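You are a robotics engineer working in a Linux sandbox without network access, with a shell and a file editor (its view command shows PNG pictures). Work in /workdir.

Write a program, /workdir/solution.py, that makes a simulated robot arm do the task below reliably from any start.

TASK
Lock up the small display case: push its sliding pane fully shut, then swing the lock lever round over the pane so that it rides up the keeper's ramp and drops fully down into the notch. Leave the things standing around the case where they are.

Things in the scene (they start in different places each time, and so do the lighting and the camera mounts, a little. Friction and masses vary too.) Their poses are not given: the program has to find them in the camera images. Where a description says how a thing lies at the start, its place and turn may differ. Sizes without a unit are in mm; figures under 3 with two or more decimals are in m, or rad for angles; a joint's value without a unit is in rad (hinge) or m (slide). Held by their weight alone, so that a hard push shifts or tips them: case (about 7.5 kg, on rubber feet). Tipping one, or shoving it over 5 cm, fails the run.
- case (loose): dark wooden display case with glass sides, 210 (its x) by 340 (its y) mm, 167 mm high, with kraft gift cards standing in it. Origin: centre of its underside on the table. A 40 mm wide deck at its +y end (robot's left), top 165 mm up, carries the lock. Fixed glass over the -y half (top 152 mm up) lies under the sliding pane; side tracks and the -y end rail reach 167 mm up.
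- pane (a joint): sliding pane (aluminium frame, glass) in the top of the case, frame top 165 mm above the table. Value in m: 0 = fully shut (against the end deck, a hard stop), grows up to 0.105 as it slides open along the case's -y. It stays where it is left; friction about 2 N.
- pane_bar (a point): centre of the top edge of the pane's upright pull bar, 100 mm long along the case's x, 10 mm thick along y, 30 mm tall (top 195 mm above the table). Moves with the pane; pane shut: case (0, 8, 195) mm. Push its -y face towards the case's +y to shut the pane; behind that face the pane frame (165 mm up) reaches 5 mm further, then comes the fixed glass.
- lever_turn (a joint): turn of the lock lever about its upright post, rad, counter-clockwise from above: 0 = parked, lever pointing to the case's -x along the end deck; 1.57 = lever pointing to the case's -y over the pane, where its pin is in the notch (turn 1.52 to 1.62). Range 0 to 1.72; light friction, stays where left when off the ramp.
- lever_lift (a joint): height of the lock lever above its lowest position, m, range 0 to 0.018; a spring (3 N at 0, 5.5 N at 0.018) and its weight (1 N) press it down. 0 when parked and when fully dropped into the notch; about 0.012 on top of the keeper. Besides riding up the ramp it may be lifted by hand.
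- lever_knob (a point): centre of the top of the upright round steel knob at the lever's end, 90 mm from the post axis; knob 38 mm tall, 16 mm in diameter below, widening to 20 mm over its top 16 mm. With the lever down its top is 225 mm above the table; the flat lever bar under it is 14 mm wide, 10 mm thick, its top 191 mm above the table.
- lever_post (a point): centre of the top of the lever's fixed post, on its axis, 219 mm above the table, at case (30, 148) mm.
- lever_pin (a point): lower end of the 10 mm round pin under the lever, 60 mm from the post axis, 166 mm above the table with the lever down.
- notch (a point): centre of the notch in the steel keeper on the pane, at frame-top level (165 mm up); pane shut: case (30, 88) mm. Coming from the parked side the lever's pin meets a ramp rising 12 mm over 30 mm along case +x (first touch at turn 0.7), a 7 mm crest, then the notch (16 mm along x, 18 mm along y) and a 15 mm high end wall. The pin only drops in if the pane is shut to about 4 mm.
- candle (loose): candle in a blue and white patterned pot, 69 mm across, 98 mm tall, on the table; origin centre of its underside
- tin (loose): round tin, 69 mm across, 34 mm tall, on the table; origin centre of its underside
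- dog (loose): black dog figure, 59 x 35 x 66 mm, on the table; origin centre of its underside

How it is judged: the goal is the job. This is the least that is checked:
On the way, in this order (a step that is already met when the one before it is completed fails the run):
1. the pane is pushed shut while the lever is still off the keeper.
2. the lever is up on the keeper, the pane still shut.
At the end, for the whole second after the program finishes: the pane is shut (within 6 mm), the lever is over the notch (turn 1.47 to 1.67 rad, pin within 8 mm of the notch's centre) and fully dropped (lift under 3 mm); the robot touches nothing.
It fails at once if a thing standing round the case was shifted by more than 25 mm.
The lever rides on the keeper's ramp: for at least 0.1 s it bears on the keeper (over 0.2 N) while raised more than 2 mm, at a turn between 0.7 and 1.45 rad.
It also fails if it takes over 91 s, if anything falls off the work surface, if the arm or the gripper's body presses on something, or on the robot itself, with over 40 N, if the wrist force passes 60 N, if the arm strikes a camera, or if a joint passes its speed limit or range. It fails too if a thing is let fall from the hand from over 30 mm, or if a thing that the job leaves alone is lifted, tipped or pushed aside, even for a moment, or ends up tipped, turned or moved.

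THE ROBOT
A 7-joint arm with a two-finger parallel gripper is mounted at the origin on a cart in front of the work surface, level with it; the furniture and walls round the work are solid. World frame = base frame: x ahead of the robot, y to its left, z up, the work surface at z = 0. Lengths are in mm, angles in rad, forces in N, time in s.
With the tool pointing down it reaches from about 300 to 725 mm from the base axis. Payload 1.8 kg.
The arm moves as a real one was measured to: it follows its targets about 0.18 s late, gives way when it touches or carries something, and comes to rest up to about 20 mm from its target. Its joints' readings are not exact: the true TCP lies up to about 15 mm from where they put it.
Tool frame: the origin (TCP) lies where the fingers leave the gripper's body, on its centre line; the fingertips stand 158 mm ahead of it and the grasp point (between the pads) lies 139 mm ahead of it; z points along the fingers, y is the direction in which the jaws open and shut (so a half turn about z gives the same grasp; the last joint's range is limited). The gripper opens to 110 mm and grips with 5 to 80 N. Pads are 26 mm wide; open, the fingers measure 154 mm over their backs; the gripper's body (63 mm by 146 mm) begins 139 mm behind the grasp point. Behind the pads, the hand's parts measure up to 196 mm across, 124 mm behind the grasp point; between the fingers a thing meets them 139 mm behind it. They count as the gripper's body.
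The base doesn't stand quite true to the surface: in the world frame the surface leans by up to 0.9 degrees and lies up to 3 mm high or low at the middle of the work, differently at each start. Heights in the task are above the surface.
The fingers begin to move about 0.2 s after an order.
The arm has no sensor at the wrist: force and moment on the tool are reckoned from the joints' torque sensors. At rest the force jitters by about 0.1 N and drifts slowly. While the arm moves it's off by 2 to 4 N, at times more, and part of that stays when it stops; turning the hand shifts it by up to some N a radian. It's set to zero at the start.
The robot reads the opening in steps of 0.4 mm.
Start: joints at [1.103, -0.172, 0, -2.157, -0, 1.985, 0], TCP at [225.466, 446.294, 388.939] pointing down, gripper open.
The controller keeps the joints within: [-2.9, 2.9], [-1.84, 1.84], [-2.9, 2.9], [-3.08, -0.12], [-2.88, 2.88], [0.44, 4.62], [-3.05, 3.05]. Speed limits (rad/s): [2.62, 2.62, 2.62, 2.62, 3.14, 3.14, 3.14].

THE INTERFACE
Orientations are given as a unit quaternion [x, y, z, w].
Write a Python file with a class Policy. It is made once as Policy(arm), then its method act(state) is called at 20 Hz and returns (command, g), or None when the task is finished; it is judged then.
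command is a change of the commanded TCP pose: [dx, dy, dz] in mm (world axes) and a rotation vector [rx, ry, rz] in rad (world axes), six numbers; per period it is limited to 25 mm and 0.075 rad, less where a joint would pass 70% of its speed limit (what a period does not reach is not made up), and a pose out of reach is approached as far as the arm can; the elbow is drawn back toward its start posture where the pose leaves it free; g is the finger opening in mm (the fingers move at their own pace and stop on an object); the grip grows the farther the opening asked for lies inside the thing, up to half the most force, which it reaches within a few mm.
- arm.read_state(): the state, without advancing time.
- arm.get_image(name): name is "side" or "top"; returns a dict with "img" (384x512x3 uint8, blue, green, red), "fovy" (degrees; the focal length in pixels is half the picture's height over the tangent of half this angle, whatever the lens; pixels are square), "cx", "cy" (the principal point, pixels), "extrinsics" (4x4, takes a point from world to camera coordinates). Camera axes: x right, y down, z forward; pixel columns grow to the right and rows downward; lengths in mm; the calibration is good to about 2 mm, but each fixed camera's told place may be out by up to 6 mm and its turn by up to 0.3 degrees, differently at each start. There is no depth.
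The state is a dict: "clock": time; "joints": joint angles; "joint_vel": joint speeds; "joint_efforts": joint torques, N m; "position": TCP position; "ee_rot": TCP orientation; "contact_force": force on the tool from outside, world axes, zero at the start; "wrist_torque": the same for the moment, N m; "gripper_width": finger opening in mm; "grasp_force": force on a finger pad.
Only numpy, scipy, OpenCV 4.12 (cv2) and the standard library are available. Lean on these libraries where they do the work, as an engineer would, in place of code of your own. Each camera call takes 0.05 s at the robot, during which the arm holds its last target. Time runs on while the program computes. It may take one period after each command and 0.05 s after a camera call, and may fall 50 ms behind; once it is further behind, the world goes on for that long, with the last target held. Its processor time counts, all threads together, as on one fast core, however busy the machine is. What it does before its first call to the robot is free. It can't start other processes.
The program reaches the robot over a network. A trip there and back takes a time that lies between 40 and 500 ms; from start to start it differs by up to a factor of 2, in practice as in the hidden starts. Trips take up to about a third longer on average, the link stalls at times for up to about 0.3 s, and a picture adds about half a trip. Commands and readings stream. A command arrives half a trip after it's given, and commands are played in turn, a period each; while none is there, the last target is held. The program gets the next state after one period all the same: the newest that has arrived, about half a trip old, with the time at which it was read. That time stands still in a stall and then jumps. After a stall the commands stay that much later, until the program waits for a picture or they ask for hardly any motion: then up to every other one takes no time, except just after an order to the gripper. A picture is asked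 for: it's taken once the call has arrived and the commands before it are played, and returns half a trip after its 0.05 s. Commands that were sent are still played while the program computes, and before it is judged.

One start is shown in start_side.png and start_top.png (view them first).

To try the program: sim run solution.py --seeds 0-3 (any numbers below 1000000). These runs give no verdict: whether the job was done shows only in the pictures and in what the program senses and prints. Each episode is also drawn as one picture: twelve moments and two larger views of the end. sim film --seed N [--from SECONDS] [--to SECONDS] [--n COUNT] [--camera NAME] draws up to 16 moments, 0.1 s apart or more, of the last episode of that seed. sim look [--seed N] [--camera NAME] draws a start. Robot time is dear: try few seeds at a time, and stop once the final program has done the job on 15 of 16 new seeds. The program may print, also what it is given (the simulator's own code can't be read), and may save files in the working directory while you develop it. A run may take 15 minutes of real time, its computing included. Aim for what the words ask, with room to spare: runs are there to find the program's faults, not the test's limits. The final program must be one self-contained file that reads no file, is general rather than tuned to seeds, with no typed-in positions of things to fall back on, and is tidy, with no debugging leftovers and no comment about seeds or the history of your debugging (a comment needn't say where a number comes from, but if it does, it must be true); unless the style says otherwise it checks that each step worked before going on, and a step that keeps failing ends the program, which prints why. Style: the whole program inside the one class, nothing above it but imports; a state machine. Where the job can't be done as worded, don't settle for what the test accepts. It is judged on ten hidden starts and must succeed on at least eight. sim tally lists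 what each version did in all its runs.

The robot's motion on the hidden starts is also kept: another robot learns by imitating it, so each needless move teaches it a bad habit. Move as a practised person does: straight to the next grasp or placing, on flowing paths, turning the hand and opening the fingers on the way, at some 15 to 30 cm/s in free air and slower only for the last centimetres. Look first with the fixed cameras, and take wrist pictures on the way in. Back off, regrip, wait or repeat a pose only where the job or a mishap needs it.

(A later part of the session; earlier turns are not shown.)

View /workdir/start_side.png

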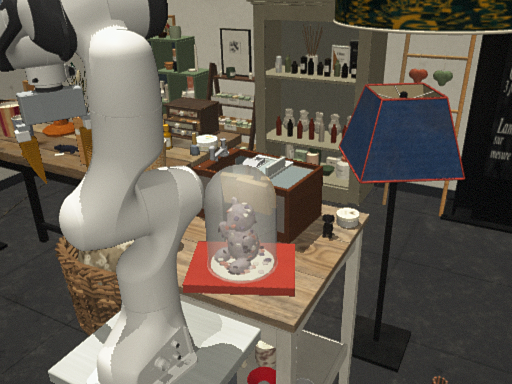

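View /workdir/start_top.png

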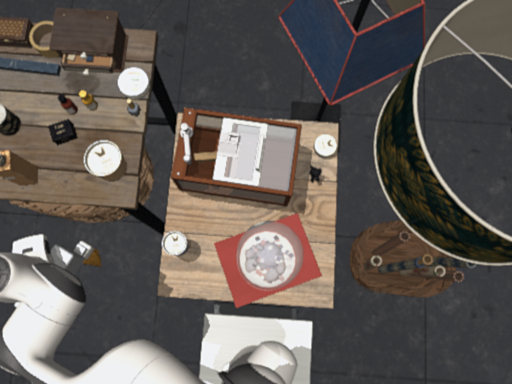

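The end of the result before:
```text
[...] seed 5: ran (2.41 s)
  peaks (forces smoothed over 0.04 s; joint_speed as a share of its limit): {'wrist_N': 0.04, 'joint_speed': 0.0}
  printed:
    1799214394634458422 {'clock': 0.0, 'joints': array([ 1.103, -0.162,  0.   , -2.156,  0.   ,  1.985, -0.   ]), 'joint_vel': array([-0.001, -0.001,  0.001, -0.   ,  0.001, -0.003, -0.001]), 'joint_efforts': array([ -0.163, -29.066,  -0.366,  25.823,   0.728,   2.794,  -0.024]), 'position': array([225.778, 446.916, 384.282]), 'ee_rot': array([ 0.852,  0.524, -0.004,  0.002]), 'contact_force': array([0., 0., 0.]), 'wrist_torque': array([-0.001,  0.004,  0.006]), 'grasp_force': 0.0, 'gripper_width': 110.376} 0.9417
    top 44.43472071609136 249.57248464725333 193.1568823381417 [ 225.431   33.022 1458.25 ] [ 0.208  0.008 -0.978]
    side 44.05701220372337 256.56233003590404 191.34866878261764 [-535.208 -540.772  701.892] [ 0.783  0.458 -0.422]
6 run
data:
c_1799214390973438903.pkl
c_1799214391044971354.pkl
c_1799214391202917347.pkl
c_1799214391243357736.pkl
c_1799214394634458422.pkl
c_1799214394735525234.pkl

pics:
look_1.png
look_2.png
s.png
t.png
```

```bash
cd /workdir/data; mv c_1799214390973438903.pkl s0.pkl; mv c_1799214391243357736.pkl s1.pkl; mv c_1799214391044971354.pkl s2.pkl; mv c_1799214391202917347.pkl s3.pkl; mv c_1799214394735525234.pkl s4.pkl; mv c_1799214394634458422.pkl s5.pkl; cd ..
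cat > util.py <<'E'
import numpy as np,cv2,pickle
def load(i): return pickle.load(open(f'/workdir/data/s{i}.pkl','rb'))
def proj(c,P):
    E=np.array(c['extrinsics']);Q=np.asarray(P,float)@E[:3,:3].T+E[:3,3]
    f=192/np.tan(np.radians(c['fovy'])/2)
    return np.stack([c['cx']+f*Q[...,0]/Q[...,2],c['cy']+f*Q[...,1]/Q[...,2]],-1)
def ortho(c,z,x0,x1,y0,y1,s):
    X,Y=np.meshgrid(np.arange(x1,x0,-s),np.arange(y1,y0,-s),indexing='ij')
    uv=proj(c,np.stack([X,Y,X*0+z],-1)).astype('f4')
    return cv2.remap(c['img'],uv[...,0],uv[...,1],cv2.INTER_CUBIC)
E
python3 -c "
from util import *
o=[ortho(load(i)['top'],166,400,780,-130,330,.75) for i in range(6)]
cv2.imwrite('pics/t.png',np.vstack([np.hstack(o[:3]),np.hstack(o[3:])]))
o=[cv2.resize(load(i)['side']['img'][115:245,170:340],None,fx=3.6,fy=3.6,interpolation=cv2.INTER_CUBIC) for i in range(6)]
cv2.imwrite('pics/s.png',np.vstack([np.hstack(o[:3]),np.hstack(o[3:])]))
"
```

View /workdir/pics/t.png

View /workdir/pics/s.png

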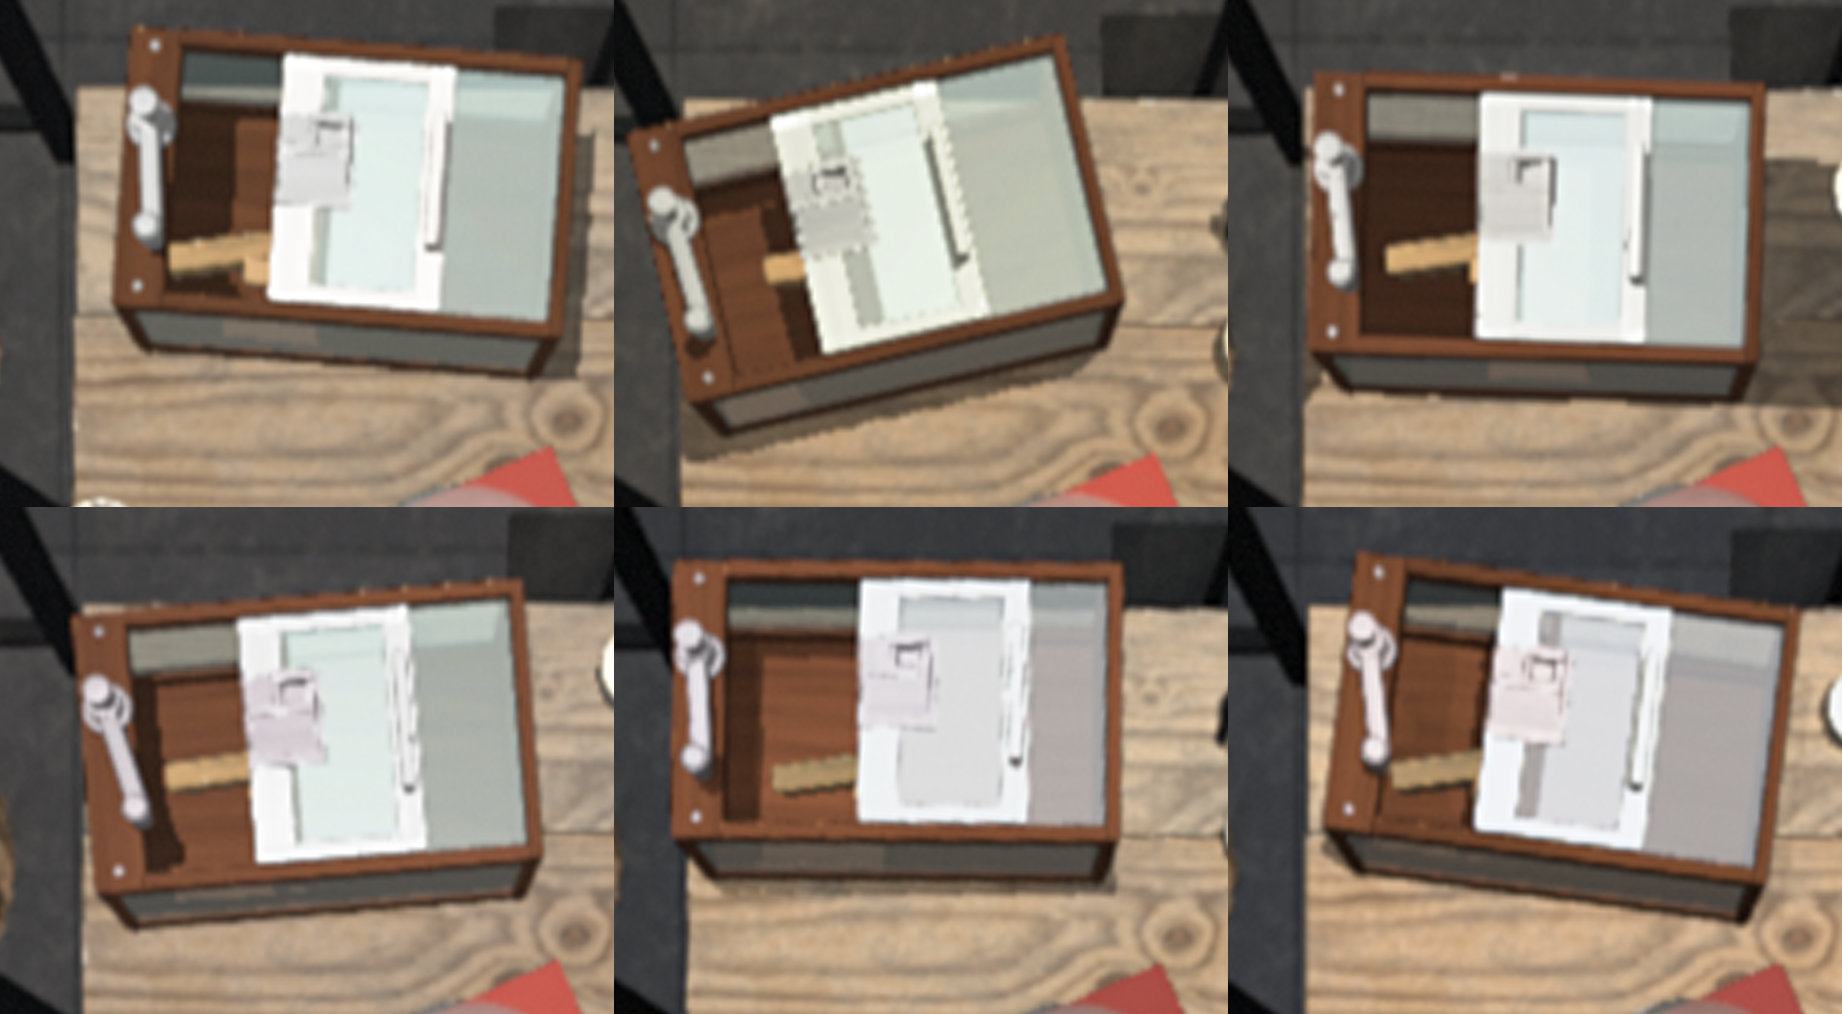

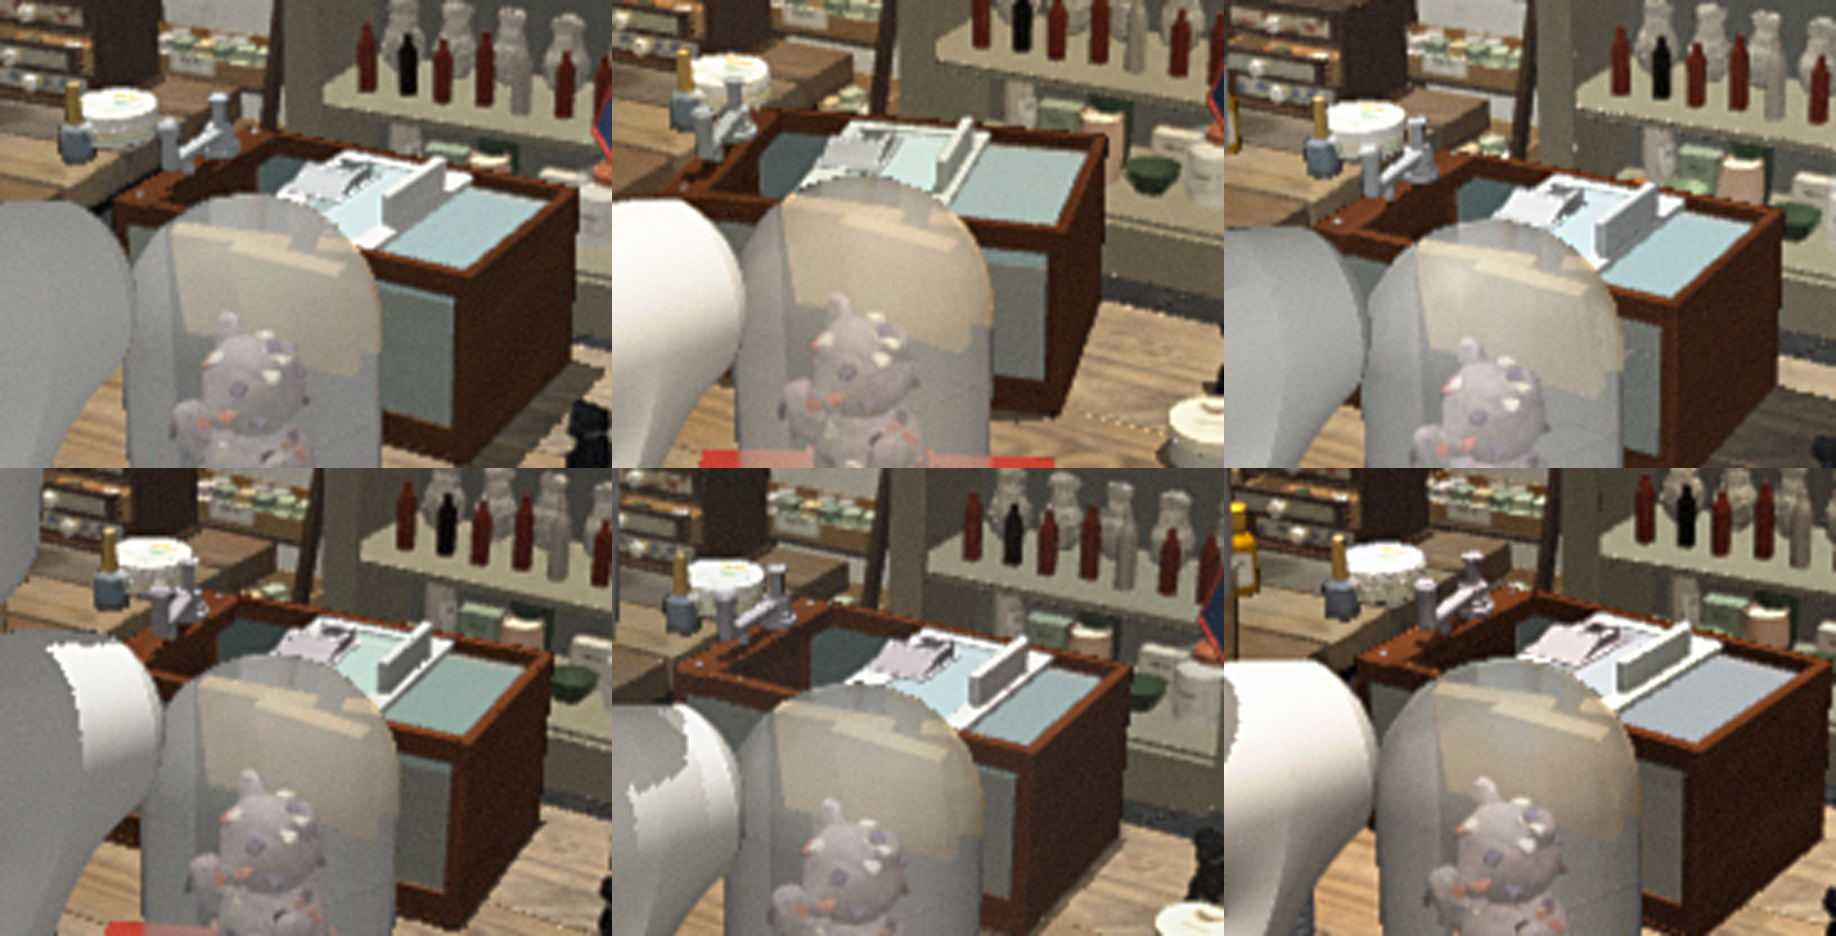

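```bash
cd /workdir; cat > p1.py <<'E'
from util import *
import time
from scipy import optimize, ndimage
def wood(img):
    b,g,r=[img[...,i].astype('f4') for i in range(3)]
    return np.clip((r-1.3*g)/20,0,1)*(g>1.1*b)
def find(c):
    w=dict(c,img=wood(c['img']).astype('f4'))
    s=4;X,Y=np.meshgrid(np.arange(250,950,s),np.arange(-400,520,s),indexing='ij')
    uv=proj(c,np.stack([X,Y,X*0+166],-1)).astype('f4');m=cv2.remap(w['img'],uv[...,0],uv[...,1],cv2.INTER_LINEAR)
    a,b=np.meshgrid(*[np.arange(-52,53)*s]*2,indexing='ij');best=(-9,)
    for yaw in np.arange(-.7,.71,.025):
        x=a*np.cos(yaw)+b*np.sin(yaw);y=-a*np.sin(yaw)+b*np.cos(yaw)
        t=((abs(x)<105)&(abs(y)<170)&~((abs(x)<93)&(y>-158)&(y<130))).astype('f4')
        t-=.5*((abs(x)<93)&(y>-158)&(y<20)&((abs(x)>80)|(y<-145)))+.5*((x<117)&(x>-105)&(abs(y)<182)&((x>105)|(abs(y)>170)))
        r=cv2.matchTemplate(m,t.astype('f4'),cv2.TM_CCORR);_,v,_,(j,i)=cv2.minMaxLoc(r)
        if v>best[0]:best=(v,X[i+52,0],Y[0,j+52],yaw)
    return best
def cw(p,P):
    P=np.asarray(P,float);c,s=np.cos(p[2]),np.sin(p[2])
    return np.stack([p[0]+c*P[...,0]-s*P[...,1],p[1]+s*P[...,0]+c*P[...,1],P[...,2]],-1)
def rect(c,p,z=166,s=.5,img=None):
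    X,Y=np.meshgrid(np.arange(130,-150,-s),np.arange(200,-200,-s),indexing='ij')
    uv=proj(c,cw(p,np.stack([X,Y,X*0+z],-1))).astype('f4')
    return cv2.remap(c['img'] if img is None else img,uv[...,0],uv[...,1],cv2.INTER_CUBIC)
if __name__=='__main__':
  o=[];w=[]
  for i in range(6):
    c=load(i)['top'];t=time.time();b=find(c);print(b,time.time()-t);o.append(rect(c,b[1:]));w.append(rect(c,b[1:],s=1.5,img=wood(c['img']).astype('f4')))
  m=np.mean(o,0).astype('u1')
  for v in(-105,105):cv2.line(m,(0,(130-v)*2),(799,(130-v)*2),(0,255,0))
  for v in(-170,130,170):cv2.line(m,((200-v)*2,0),((200-v)*2,600),(0,255,0))
  W=np.clip(np.vstack([np.hstack(w[:3]),np.hstack(w[3:])])*255,0,255).astype('u1')[:,:800]
  cv2.imwrite('pics/t.png',np.vstack([m,cv2.cvtColor(W,cv2.COLOR_GRAY2BGR)]))
E
python3 p1.py; python3 -c "
from util import *
cv2.imwrite('pics/s.png',np.hstack([cv2.resize(load(i)['side']['img'][70:200,0:110],None,fx=7,fy=7,interpolation=cv2.INTER_CUBIC) for i in (1,2)]))"
```

View /workdir/pics/t.png

View /workdir/pics/s.png

```text
(596.0326538085938, np.int64(642), np.int64(68), np.float64(-0.0749999999999994)) 0.07297468185424805
(659.9265747070312, np.int64(618), np.int64(132), np.float64(0.22500000000000087)) 0.0644979476928711
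(712.426513671875, np.int64(618), np.int64(100), np.float64(-0.024999999999999356)) 0.0643618106842041
(742.7987060546875, np.int64(610), np.int64(100), np.float64(0.07500000000000073)) 0.06365060806274414
(747.6482543945312, np.int64(634), np.int64(120), np.float64(6.661338147750939e-16)) 0.06402802467346191
(745.6803588867188, np.int64(622), np.int64(80), np.float64(-0.12499999999999944)) 0.06391072273254395
```

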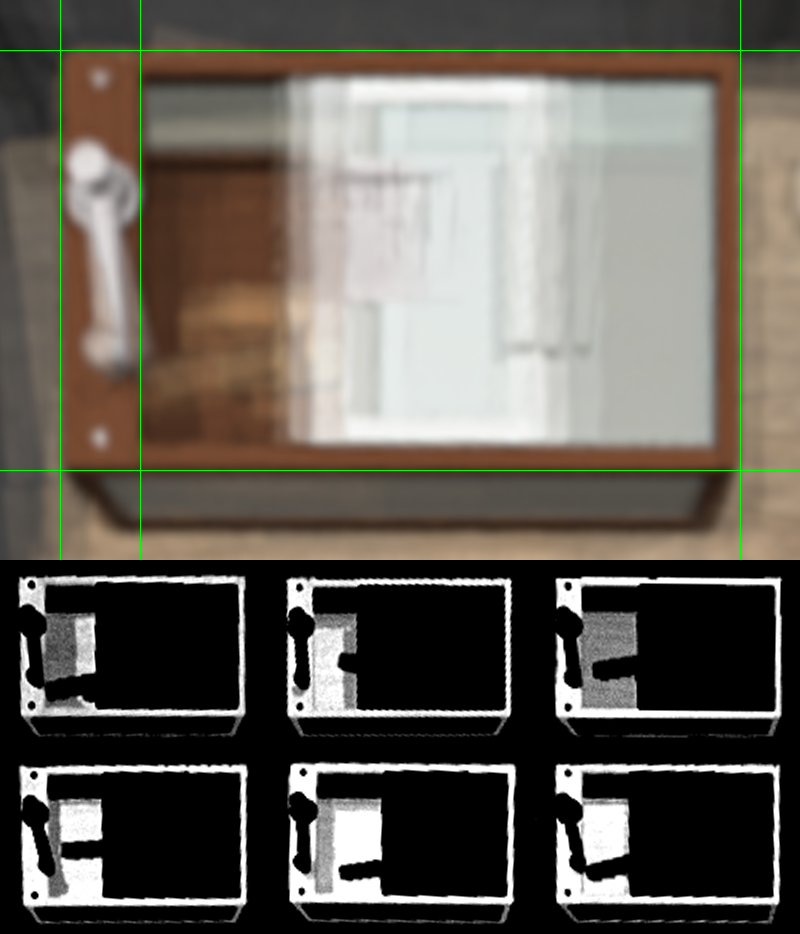

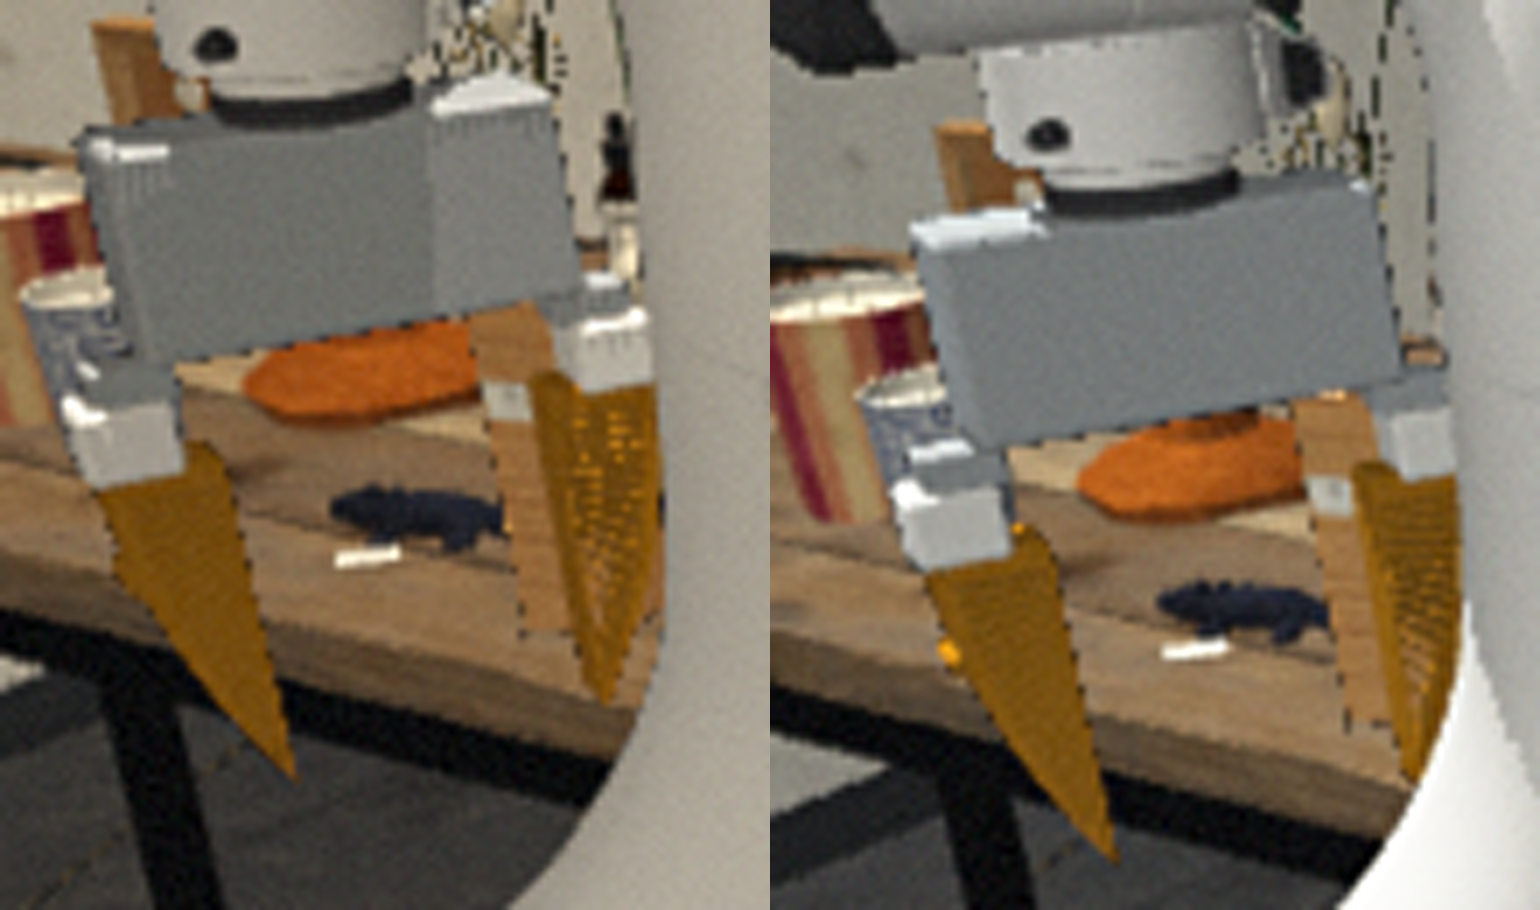

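```bash
cd /workdir; python3 -c "
from util import *
d=load(2)
cv2.imwrite('pics/t.png',np.hstack([cv2.resize(d[n]['img'][:320,192:],None,fx=3,fy=3,interpolation=cv2.INTER_CUBIC) for n in('top','side')]))"
```

View /workdir/pics/t.png

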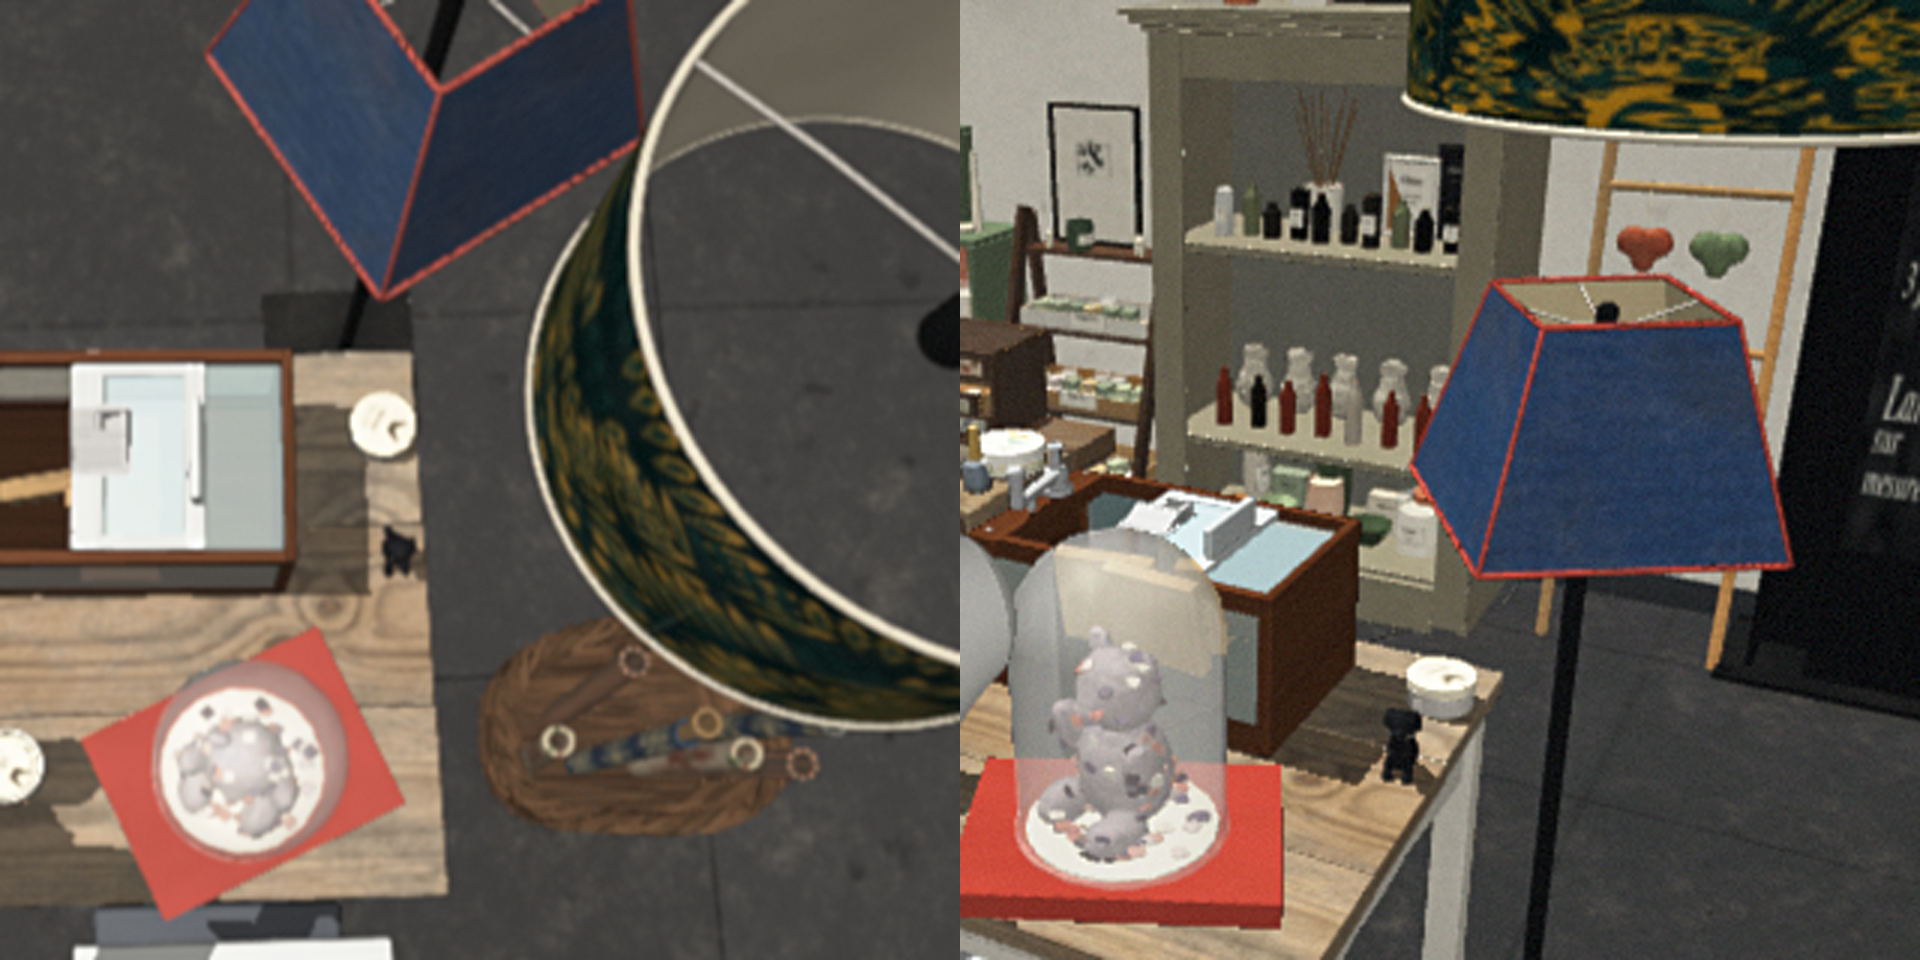

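```bash
cd /workdir; python3 -c "
from util import *
from scipy.optimize import least_squares as L
d=load(2)
for a,b in [((383,298),(1478,575)),((208,55),(1413,467)),((440,92),(1540,327)),((255,755),(1118,530))]:
  a=np.array(a)/3+[192,0];b=(np.array(b)-[960,0])/3+[192,0]
  r=L(lambda P:np.r_[proj(d['top'],P)-a,proj(d['side'],P)-b],[600,0,200.]);print(r.x,r.cost)
"
cat > ex.py <<'E'
import numpy as np, pickle, time, cv2
from scipy.spatial.transform import Rotation as R
E
sed -n '3,6p' util.py >> ex.py; sed -n '/^def wood/,/^def rect/p' p1.py | head -n -1 >> ex.py
cat >> ex.py <<'E'
class Policy:
    def __init__(s, arm): s.arm=arm; s.g=s.run(); s.log=[]; s.im=[]
    def act(s, st):
        s.st=st
        r=next(s.g,None)
        s.log.append((st,s.c.copy()))
        if r is None: pickle.dump((s.log,s.im,s.p),open(f'/workdir/data/e_{int(s.p[0])}_{int(s.p[1])}.pkl','wb'))
        return r
    def mv(s,P,yaw,T,g):
        a=s.c.copy();b=np.r_[P+[0,0,158],yaw];n=int(T*20)
        for k in range(1,n+1):
            u=k/n;u=u**3*(10-15*u+6*u*u);c=a+(b-a)*u;d=c-s.c;s.c=c
            yield np.r_[d[:3],0,0,d[3]],g
    def pic(s,g):
        for k in range(16): yield np.zeros(6),g
        s.im.append(dict(top=s.arm.get_image('top'),side=s.arm.get_image('side'),st=s.arm.read_state(),c=s.c.copy()))
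    def run(s):
        s.c=np.r_[s.st['position'],1.103]
        s.im.append(dict(top=s.arm.get_image('top'),side=s.arm.get_image('side'),st=s.arm.read_state(),c=s.c.copy()))
        p=s.p=find(s.im[0]['top'])[1:]
        yield from s.mv(s.c[:3]+[30,-30,50-158],1.0,.7,0)
        yield from s.mv(cw(p,[0,-110,240]),p[2],2.8,0); yield from s.pic(0)
        yield from s.mv(cw(p,[0,0,240]),p[2],1.5,0); yield from s.pic(0)
        yield from s.mv(cw(p,[-60,140,265]),p[2],1.2,45); yield from s.pic(45)
        yield from s.mv(cw(p,[30,58,265]),p[2]+1.57,2,45); yield from s.pic(45)
E
sim run ex.py --seeds 0-2; ls data pics
```

```text
[ 793.571227   -172.50154902   95.28988718] 1.1906115978495364
[1076.24423687   -3.53866755   95.23295752] 0.561661221765969
[ 880.76599593 -195.48329101  339.14524521] 2.6347897593250527
[318.56550432 -18.49595    296.70855621] 0.3410039011668115
seed 0: ran (16.95 s, 0.08 s of it while the program computed)
  peaks (forces smoothed over 0.04 s; joint_speed as a share of its limit): {'wrist_N': 1.39, 'joint_speed': 0.51}
seed 1: ran (19.82 s, 0.07 s of it while the program computed)
  peaks (forces smoothed over 0.04 s; joint_speed as a share of its limit): {'wrist_N': 1.36, 'joint_speed': 0.51}
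seed 2: ran (17.81 s, 0.08 s of it while the program computed)
  peaks (forces smoothed over 0.04 s; joint_speed as a share of its limit): {'wrist_N': 1.41, 'joint_speed': 0.51}
seed 0 drawn, picture: /workdir/pics/film_9_0.png
seed 1 drawn, picture: /workdir/pics/film_9_1.png
seed 2 drawn, picture: /workdir/pics/film_9_2.png
3 run
data:
e_618_100.pkl
e_618_132.pkl
e_642_68.pkl
s0.pkl
s1.pkl
s2.pkl
s3.pkl
s4.pkl
s5.pkl

pics:
film_9_0.png
film_9_1.png
film_9_2.png
look_1.png
look_2.png
s.png
t.png
```

```bash
cd /workdir; cat > v.py <<'E'
from p1 import *
from scipy.spatial.transform import Rotation as R
import glob
np.set_printoptions(precision=1,suppress=True,linewidth=170)
rows=[];rt=[]
for f in sorted(glob.glob('data/e_*')):
    log,im,p=pickle.load(open(f,'rb'));r=[];t=[]
    for d in im[1:]:
        st=d['st'];M=R.from_quat(st['ee_rot']).as_matrix()
        print(st['position']-d['c'][:3],M[:,2]*158,np.degrees(np.arctan2(M[1,0],M[0,0])-d['c'][3]),st['contact_force'],st['gripper_width'])
        for n,(u0,v0,w,h,k),L in(('side',(190,100,96,90,5),r),('top',(150,80,160,140,3),t)):
            a=cv2.resize(d[n]['img'][v0:v0+h,u0:u0+w],None,fx=k,fy=k,interpolation=cv2.INTER_CUBIC) if not(n=='side' and len(L)<2) else None
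            if a is None: u0+=35;a=cv2.resize(d[n]['img'][v0:v0+h,u0:u0+w],None,fx=k,fy=k,interpolation=cv2.INTER_CUBIC)
            for x in(-13,13):
              for y in(-.5,.5):
                q=(proj(d[n],st['position']+M@[x,y*st['gripper_width'],158])-[u0,v0]+.5)*k
                cv2.circle(a,tuple(q.astype(int).tolist()),2,(0,255,0),-1)
            L.append(a)
    rows.append(np.hstack(r));rt.append(np.hstack(t))
cv2.imwrite('pics/s.png',np.vstack(rows));cv2.imwrite('pics/t.png',np.vstack(rt))
for st,c in log[::4]:print(round(st['clock'],2),c[:3],st['position']-c[:3],R.from_quat(st['ee_rot']).as_matrix()[:2,2]*158,st['contact_force'],round(st['gripper_width']))
E
python3 v.py
```

View /workdir/pics/s.png

View /workdir/pics/t.png

```text
[ 0.5 -0.1 -4.4] [   1.7    0.1 -158. ] 0.22372088464359796 [-1.9 -1.8  1.2] 0.378
[-0.9  0.1 -3.4] [   1.6    2.1 -158. ] 0.9619221452292669 [-1.3 -2.8 -0. ] 0.378
[ 4.1  1.6 -6.4] [   0.4    2.4 -158. ] 0.8612358928960271 [-0.7 -2.3  0.9] 44.982
[-1.2  0.6 -3.4] [   0.9    1.7 -158. ] -0.914752105651722 [-1.   1.3  0.1] 44.982
[ 0.6  0.8 -4.5] [   1.6    1.5 -158. ] 0.12608005087305543 [-5.6  0.1  0.5] 0.378
[11.   2.3 -4.3] [   1.     1.7 -158. ] 0.9249385604512379 [-4.2 -0.5  0.5] 0.378
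[ 8.7  3.9 -2.9] [  -0.3    2.3 -158. ] 0.8314863072775293 [-4.3  0.6  1.9] 44.982
[-1.4  0.6 -3.5] [   0.7    1.7 -158. ] -0.9341484631781941 [0.8 4.  0.6] 44.982
[ 1.   0.4 -4.7] [   1.8    1.3 -158. ] 0.5607904737553693 [ 4.9 -6.6 -0.8] 0.378
[-0.8  0.1 -3.3] [   1.6    1.8 -158. ] 0.9675466422716413 [ 6.4 -5.  -0.4] 0.378
[ 4.3  1.9 -6.5] [   0.6    2.3 -158. ] 0.9164242323938999 [ 4.8 -5.2 -1.3] 44.982
[-1.   0.7 -3.2] [   0.9    1.5 -158. ] -0.8613429309826656 [-4.8 -0.1 -0.4] 44.982
0.0 [225.9 446.8 384.4] [-0.1  0.1 -0.2] [-0.6 -1.3] [0. 0. 0.] 110
1.0 [233.2 439.5 396.6] [ -7.4   7.4 -12.3] [-0.6 -1.3] [ 0.1 -0.3 -0.1] 110
1.2 [248.4 424.3 422. ] [-22.6  22.6 -37.7] [-0.6 -1.3] [ 0.2 -0.2 -0.1] 110
1.4 [255.7 417.  434.1] [-27.2  28.8 -48.9] [-0.6 -0.9] [-1.1  1.9 -2.2] 62
1.6 [256.3 416.3 434.2] [-12.9  19.5 -33. ] [-0.9 -0.4] [ 0.   2.2 -2.4] 3
1.8 [261.8 409.6 433.7] [-4.3 12.7 -8.3] [-0.7  1.2] [ 1.3 -0.7 -0.4] 0
2.0 [276.6 391.6 432.3] [-17.9  27.3  -0.3] [-0.4  2. ] [ 1.4  1.3 -1.9] 0
2.2 [302.4 360.4 429.8] [-42.2  57.2   2. ] [-0.5  1.7] [-0.2  2.4 -2. ] 0
2.39 [338.5 316.6 426.3] [-66.6  92.5   4.7] [-0.9  1.4] [-1.5  1.4 -1.8] 0
2.6 [382.8 262.8 422.1] [-84.2 120.5   5.8] [-1.2  0.4] [ 0.4  1.1 -1.8] 0
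2.79 [432.1 203.  417.4] [-100.3  140.6    8.1] [-1.4 -0.4] [ 0.7  0.9 -0.1] 0
3.0 [482.4 141.9 412.5] [-107.6  145.    10.3] [-1.8 -0.9] [ 2.4 -0.4 -1.7] 0
3.2 [529.7  84.5 408. ] [-112.9  138.8   11.8] [-2.5 -0.6] [ 2.3 -1.  -0.8] 0
3.4 [570.3  35.3 404.1] [-112.4  122.6   10.2] [-2.1  1. ] [ 1.8 -1.6 -0.6] 0
3.6 [601.4  -2.4 401.1] [-99.4  99.5   9.2] [-0.9 -0.3] [ 3.8 -4.9 -2.1] 0
3.8 [621.6 -26.9 399.2] [-77.6  73.3   6.9] [-0.6 -0.4] [ 4.6 -5.  -0.1] 0
4.0 [631.4 -38.8 398.2] [-50.3  44.9   2.9] [ 0.8 -0.7] [ 4.6 -3.6 -0.1] 0
4.2 [633.7 -41.7 398. ] [-24.5  18.7  -1.6] [ 2.1 -1.6] [ 5.5 -4.7 -0.5] 0
4.4 [633.8 -41.7 398. ] [-8.8  2.1 -4.1] [ 1.8 -2.5] [ 4.5 -6.3 -2.4] 0
4.6 [633.8 -41.7 398. ] [-2.1 -2.6 -4.5] [ 1.6 -2.7] [ 5.3 -6.1 -0.1] 0
4.8 [633.8 -41.7 398. ] [-0.6 -1.3 -3.9] [ 1.6 -1.8] [ 4.4 -5.8 -0.7] 0
5.0 [633.8 -41.7 398. ] [ 0.  -0.5 -4. ] [ 1.7 -0.8] [ 4.2 -5.9 -1.5] 0
6.03 [633.8 -40.8 398. ] [ 1.  -0.5 -4.7] [1.8 1.3] [ 4.9 -6.6 -0.8] 0
6.23 [634.5 -32.2 398. ] [ 0.3 -9.1 -4.7] [1.8 1.3] [ 4.9 -6.6 -0.8] 0
6.43 [635.9 -13.  398. ] [ -1.  -27.9  -4.8] [1.8 1.3] [ 5.1 -6.6 -0.4] 0
6.62 [637.9  13.2 398. ] [ -2.4 -50.   -5.1] [1.7 1.5] [ 4.7 -6.4 -0.1] 0
6.83 [639.8  39.3 398. ] [ -3.2 -60.3  -5.1] [1.7 1.7] [ 5.  -6.1 -2.2] 0
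7.03 [641.3  58.5 398. ] [ -3.6 -55.2  -4.5] [1.7 2.2] [ 5.7 -7.1 -2.4] 0
7.23 [641.9  67.1 398. ] [ -3.9 -36.9  -3.1] [1.8 2.5] [ 6.6 -4.6 -1.6] 0
7.43 [642.  68. 398.] [ -3.  -14.7  -2.8] [1.7 2.6] [ 6.3 -6.9 -1.4] 0
7.63 [642.  68. 398.] [-1.7 -2.6 -3.3] [1.6 2.5] [ 6.7 -4.  -1.3] 0
7.83 [642.  68. 398.] [-0.9 -0.6 -3.5] [1.6 2.3] [ 7.  -4.4 -1.5] 0
8.03 [642.  68. 398.] [-0.8 -0.6 -3.3] [1.6 2. ] [ 7.2 -4.5 -1.2] 0
8.22 [642.   68.1 398. ] [-0.9  0.  -3.3] [1.7 1.8] [ 6.9 -4.5 -0.8] 0
9.26 [638.8  77.3 399.6] [ 2.3 -9.2 -4.9] [1.6 1.8] [ 6.4 -5.  -0.4] 0
9.47 [628.4 107.7 404.9] [ 12.7 -39.5 -10.2] [1.6 1.8] [ 6.6 -5.2 -0.4] 0
9.66 [613.5 151.3 412.4] [ 27.2 -79.7 -17.8] [1.5 1.9] [ 5.5 -7.8 -0.2] 39
9.87 [600.2 190.2 419.2] [ 37.3 -97.6 -23.9] [0.9 2.4] [ 5.7 -6.9 -0.9] 45
10.07 [593.5 209.8 422.6] [ 33.5 -74.4 -22.1] [0.4 2.6] [ 6.9 -5.9 -1.1] 45
10.27 [592.7 212.1 423. ] [ 17.9 -29.3 -13.4] [0.4 2.6] [ 5.6 -6.6 -0.9] 45
10.47 [592.7 212.1 423. ] [ 6.  -1.2 -7.5] [0.5 2.6] [ 6.  -3.2 -1.3] 45
10.67 [592.7 212.1 423. ] [ 3.8  3.3 -6.4] [0.5 2.5] [ 5.9 -5.7 -0.4] 45
10.87 [592.7 212.1 423. ] [ 3.9  2.9 -6.5] [0.5 2.4] [ 5.3 -5.2  0.2] 45
11.07 [592.7 212.1 423. ] [ 4.   2.7 -6.5] [0.5 2.4] [ 5.4 -5.1 -0.3] 45
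12.1 [594.  210.7 423. ] [ 2.9  3.3 -6.5] [0.6 2.3] [ 4.7 -5.2 -1.3] 45
12.29 [599.3 205.1 423. ] [-2.3  8.9 -6.5] [0.6 2.3] [ 4.7 -5.1 -1.2] 45
12.5 [609.2 194.6 423. ] [-12.1  19.1  -6.5] [0.6 2.2] [ 5.4 -5.  -1.1] 45
12.7 [622.9 180.1 423. ] [-24.7  31.1  -5.7] [0.9 1.9] [ 5.3 -3.9 -1. ] 45
12.9 [638.4 163.7 423. ] [-35.6  37.9  -3. ] [1.2 1.9] [ 4.  -4.1 -0.8] 45
13.1 [653.3 147.9 423. ] [-39.4  37.7  -1.6] [1.4 1.9] [ 3.5 -0.9 -1.2] 45
13.29 [665.3 135.2 423. ] [-37.   33.2  -2.3] [1.4 1.7] [ 2.  -2.1 -0.5] 45
13.49 [672.9 127.2 423. ] [-29.2  24.7  -3.1] [1.2 1.6] [-0.9  1.  -0.4] 45
13.7 [675.9 123.9 423. ] [-18.2  13.7  -3.4] [1.  1.5] [-1.5  0.1 -0.7] 45
13.89 [676.3 123.6 423. ] [-8.9  5.  -3.7] [0.9 1.4] [-3.5  3.   0.7] 45
14.1 [676.3 123.6 423. ] [-2.9  0.7 -3.9] [0.8 1.4] [-4.2  1.  -0. ] 45
14.3 [676.3 123.6 423. ] [-1.2  0.7 -3.8] [0.8 1.5] [-5.   0.9 -0.1] 45
14.5 [676.3 123.6 423. ] [-1.   0.7 -3.4] [0.9 1.5] [-4.7  0.4  0.1] 45
14.7 [676.3 123.6 423. ] [-1.   0.7 -3.2] [0.9 1.5] [-4.7  0.2 -0.4] 45
```

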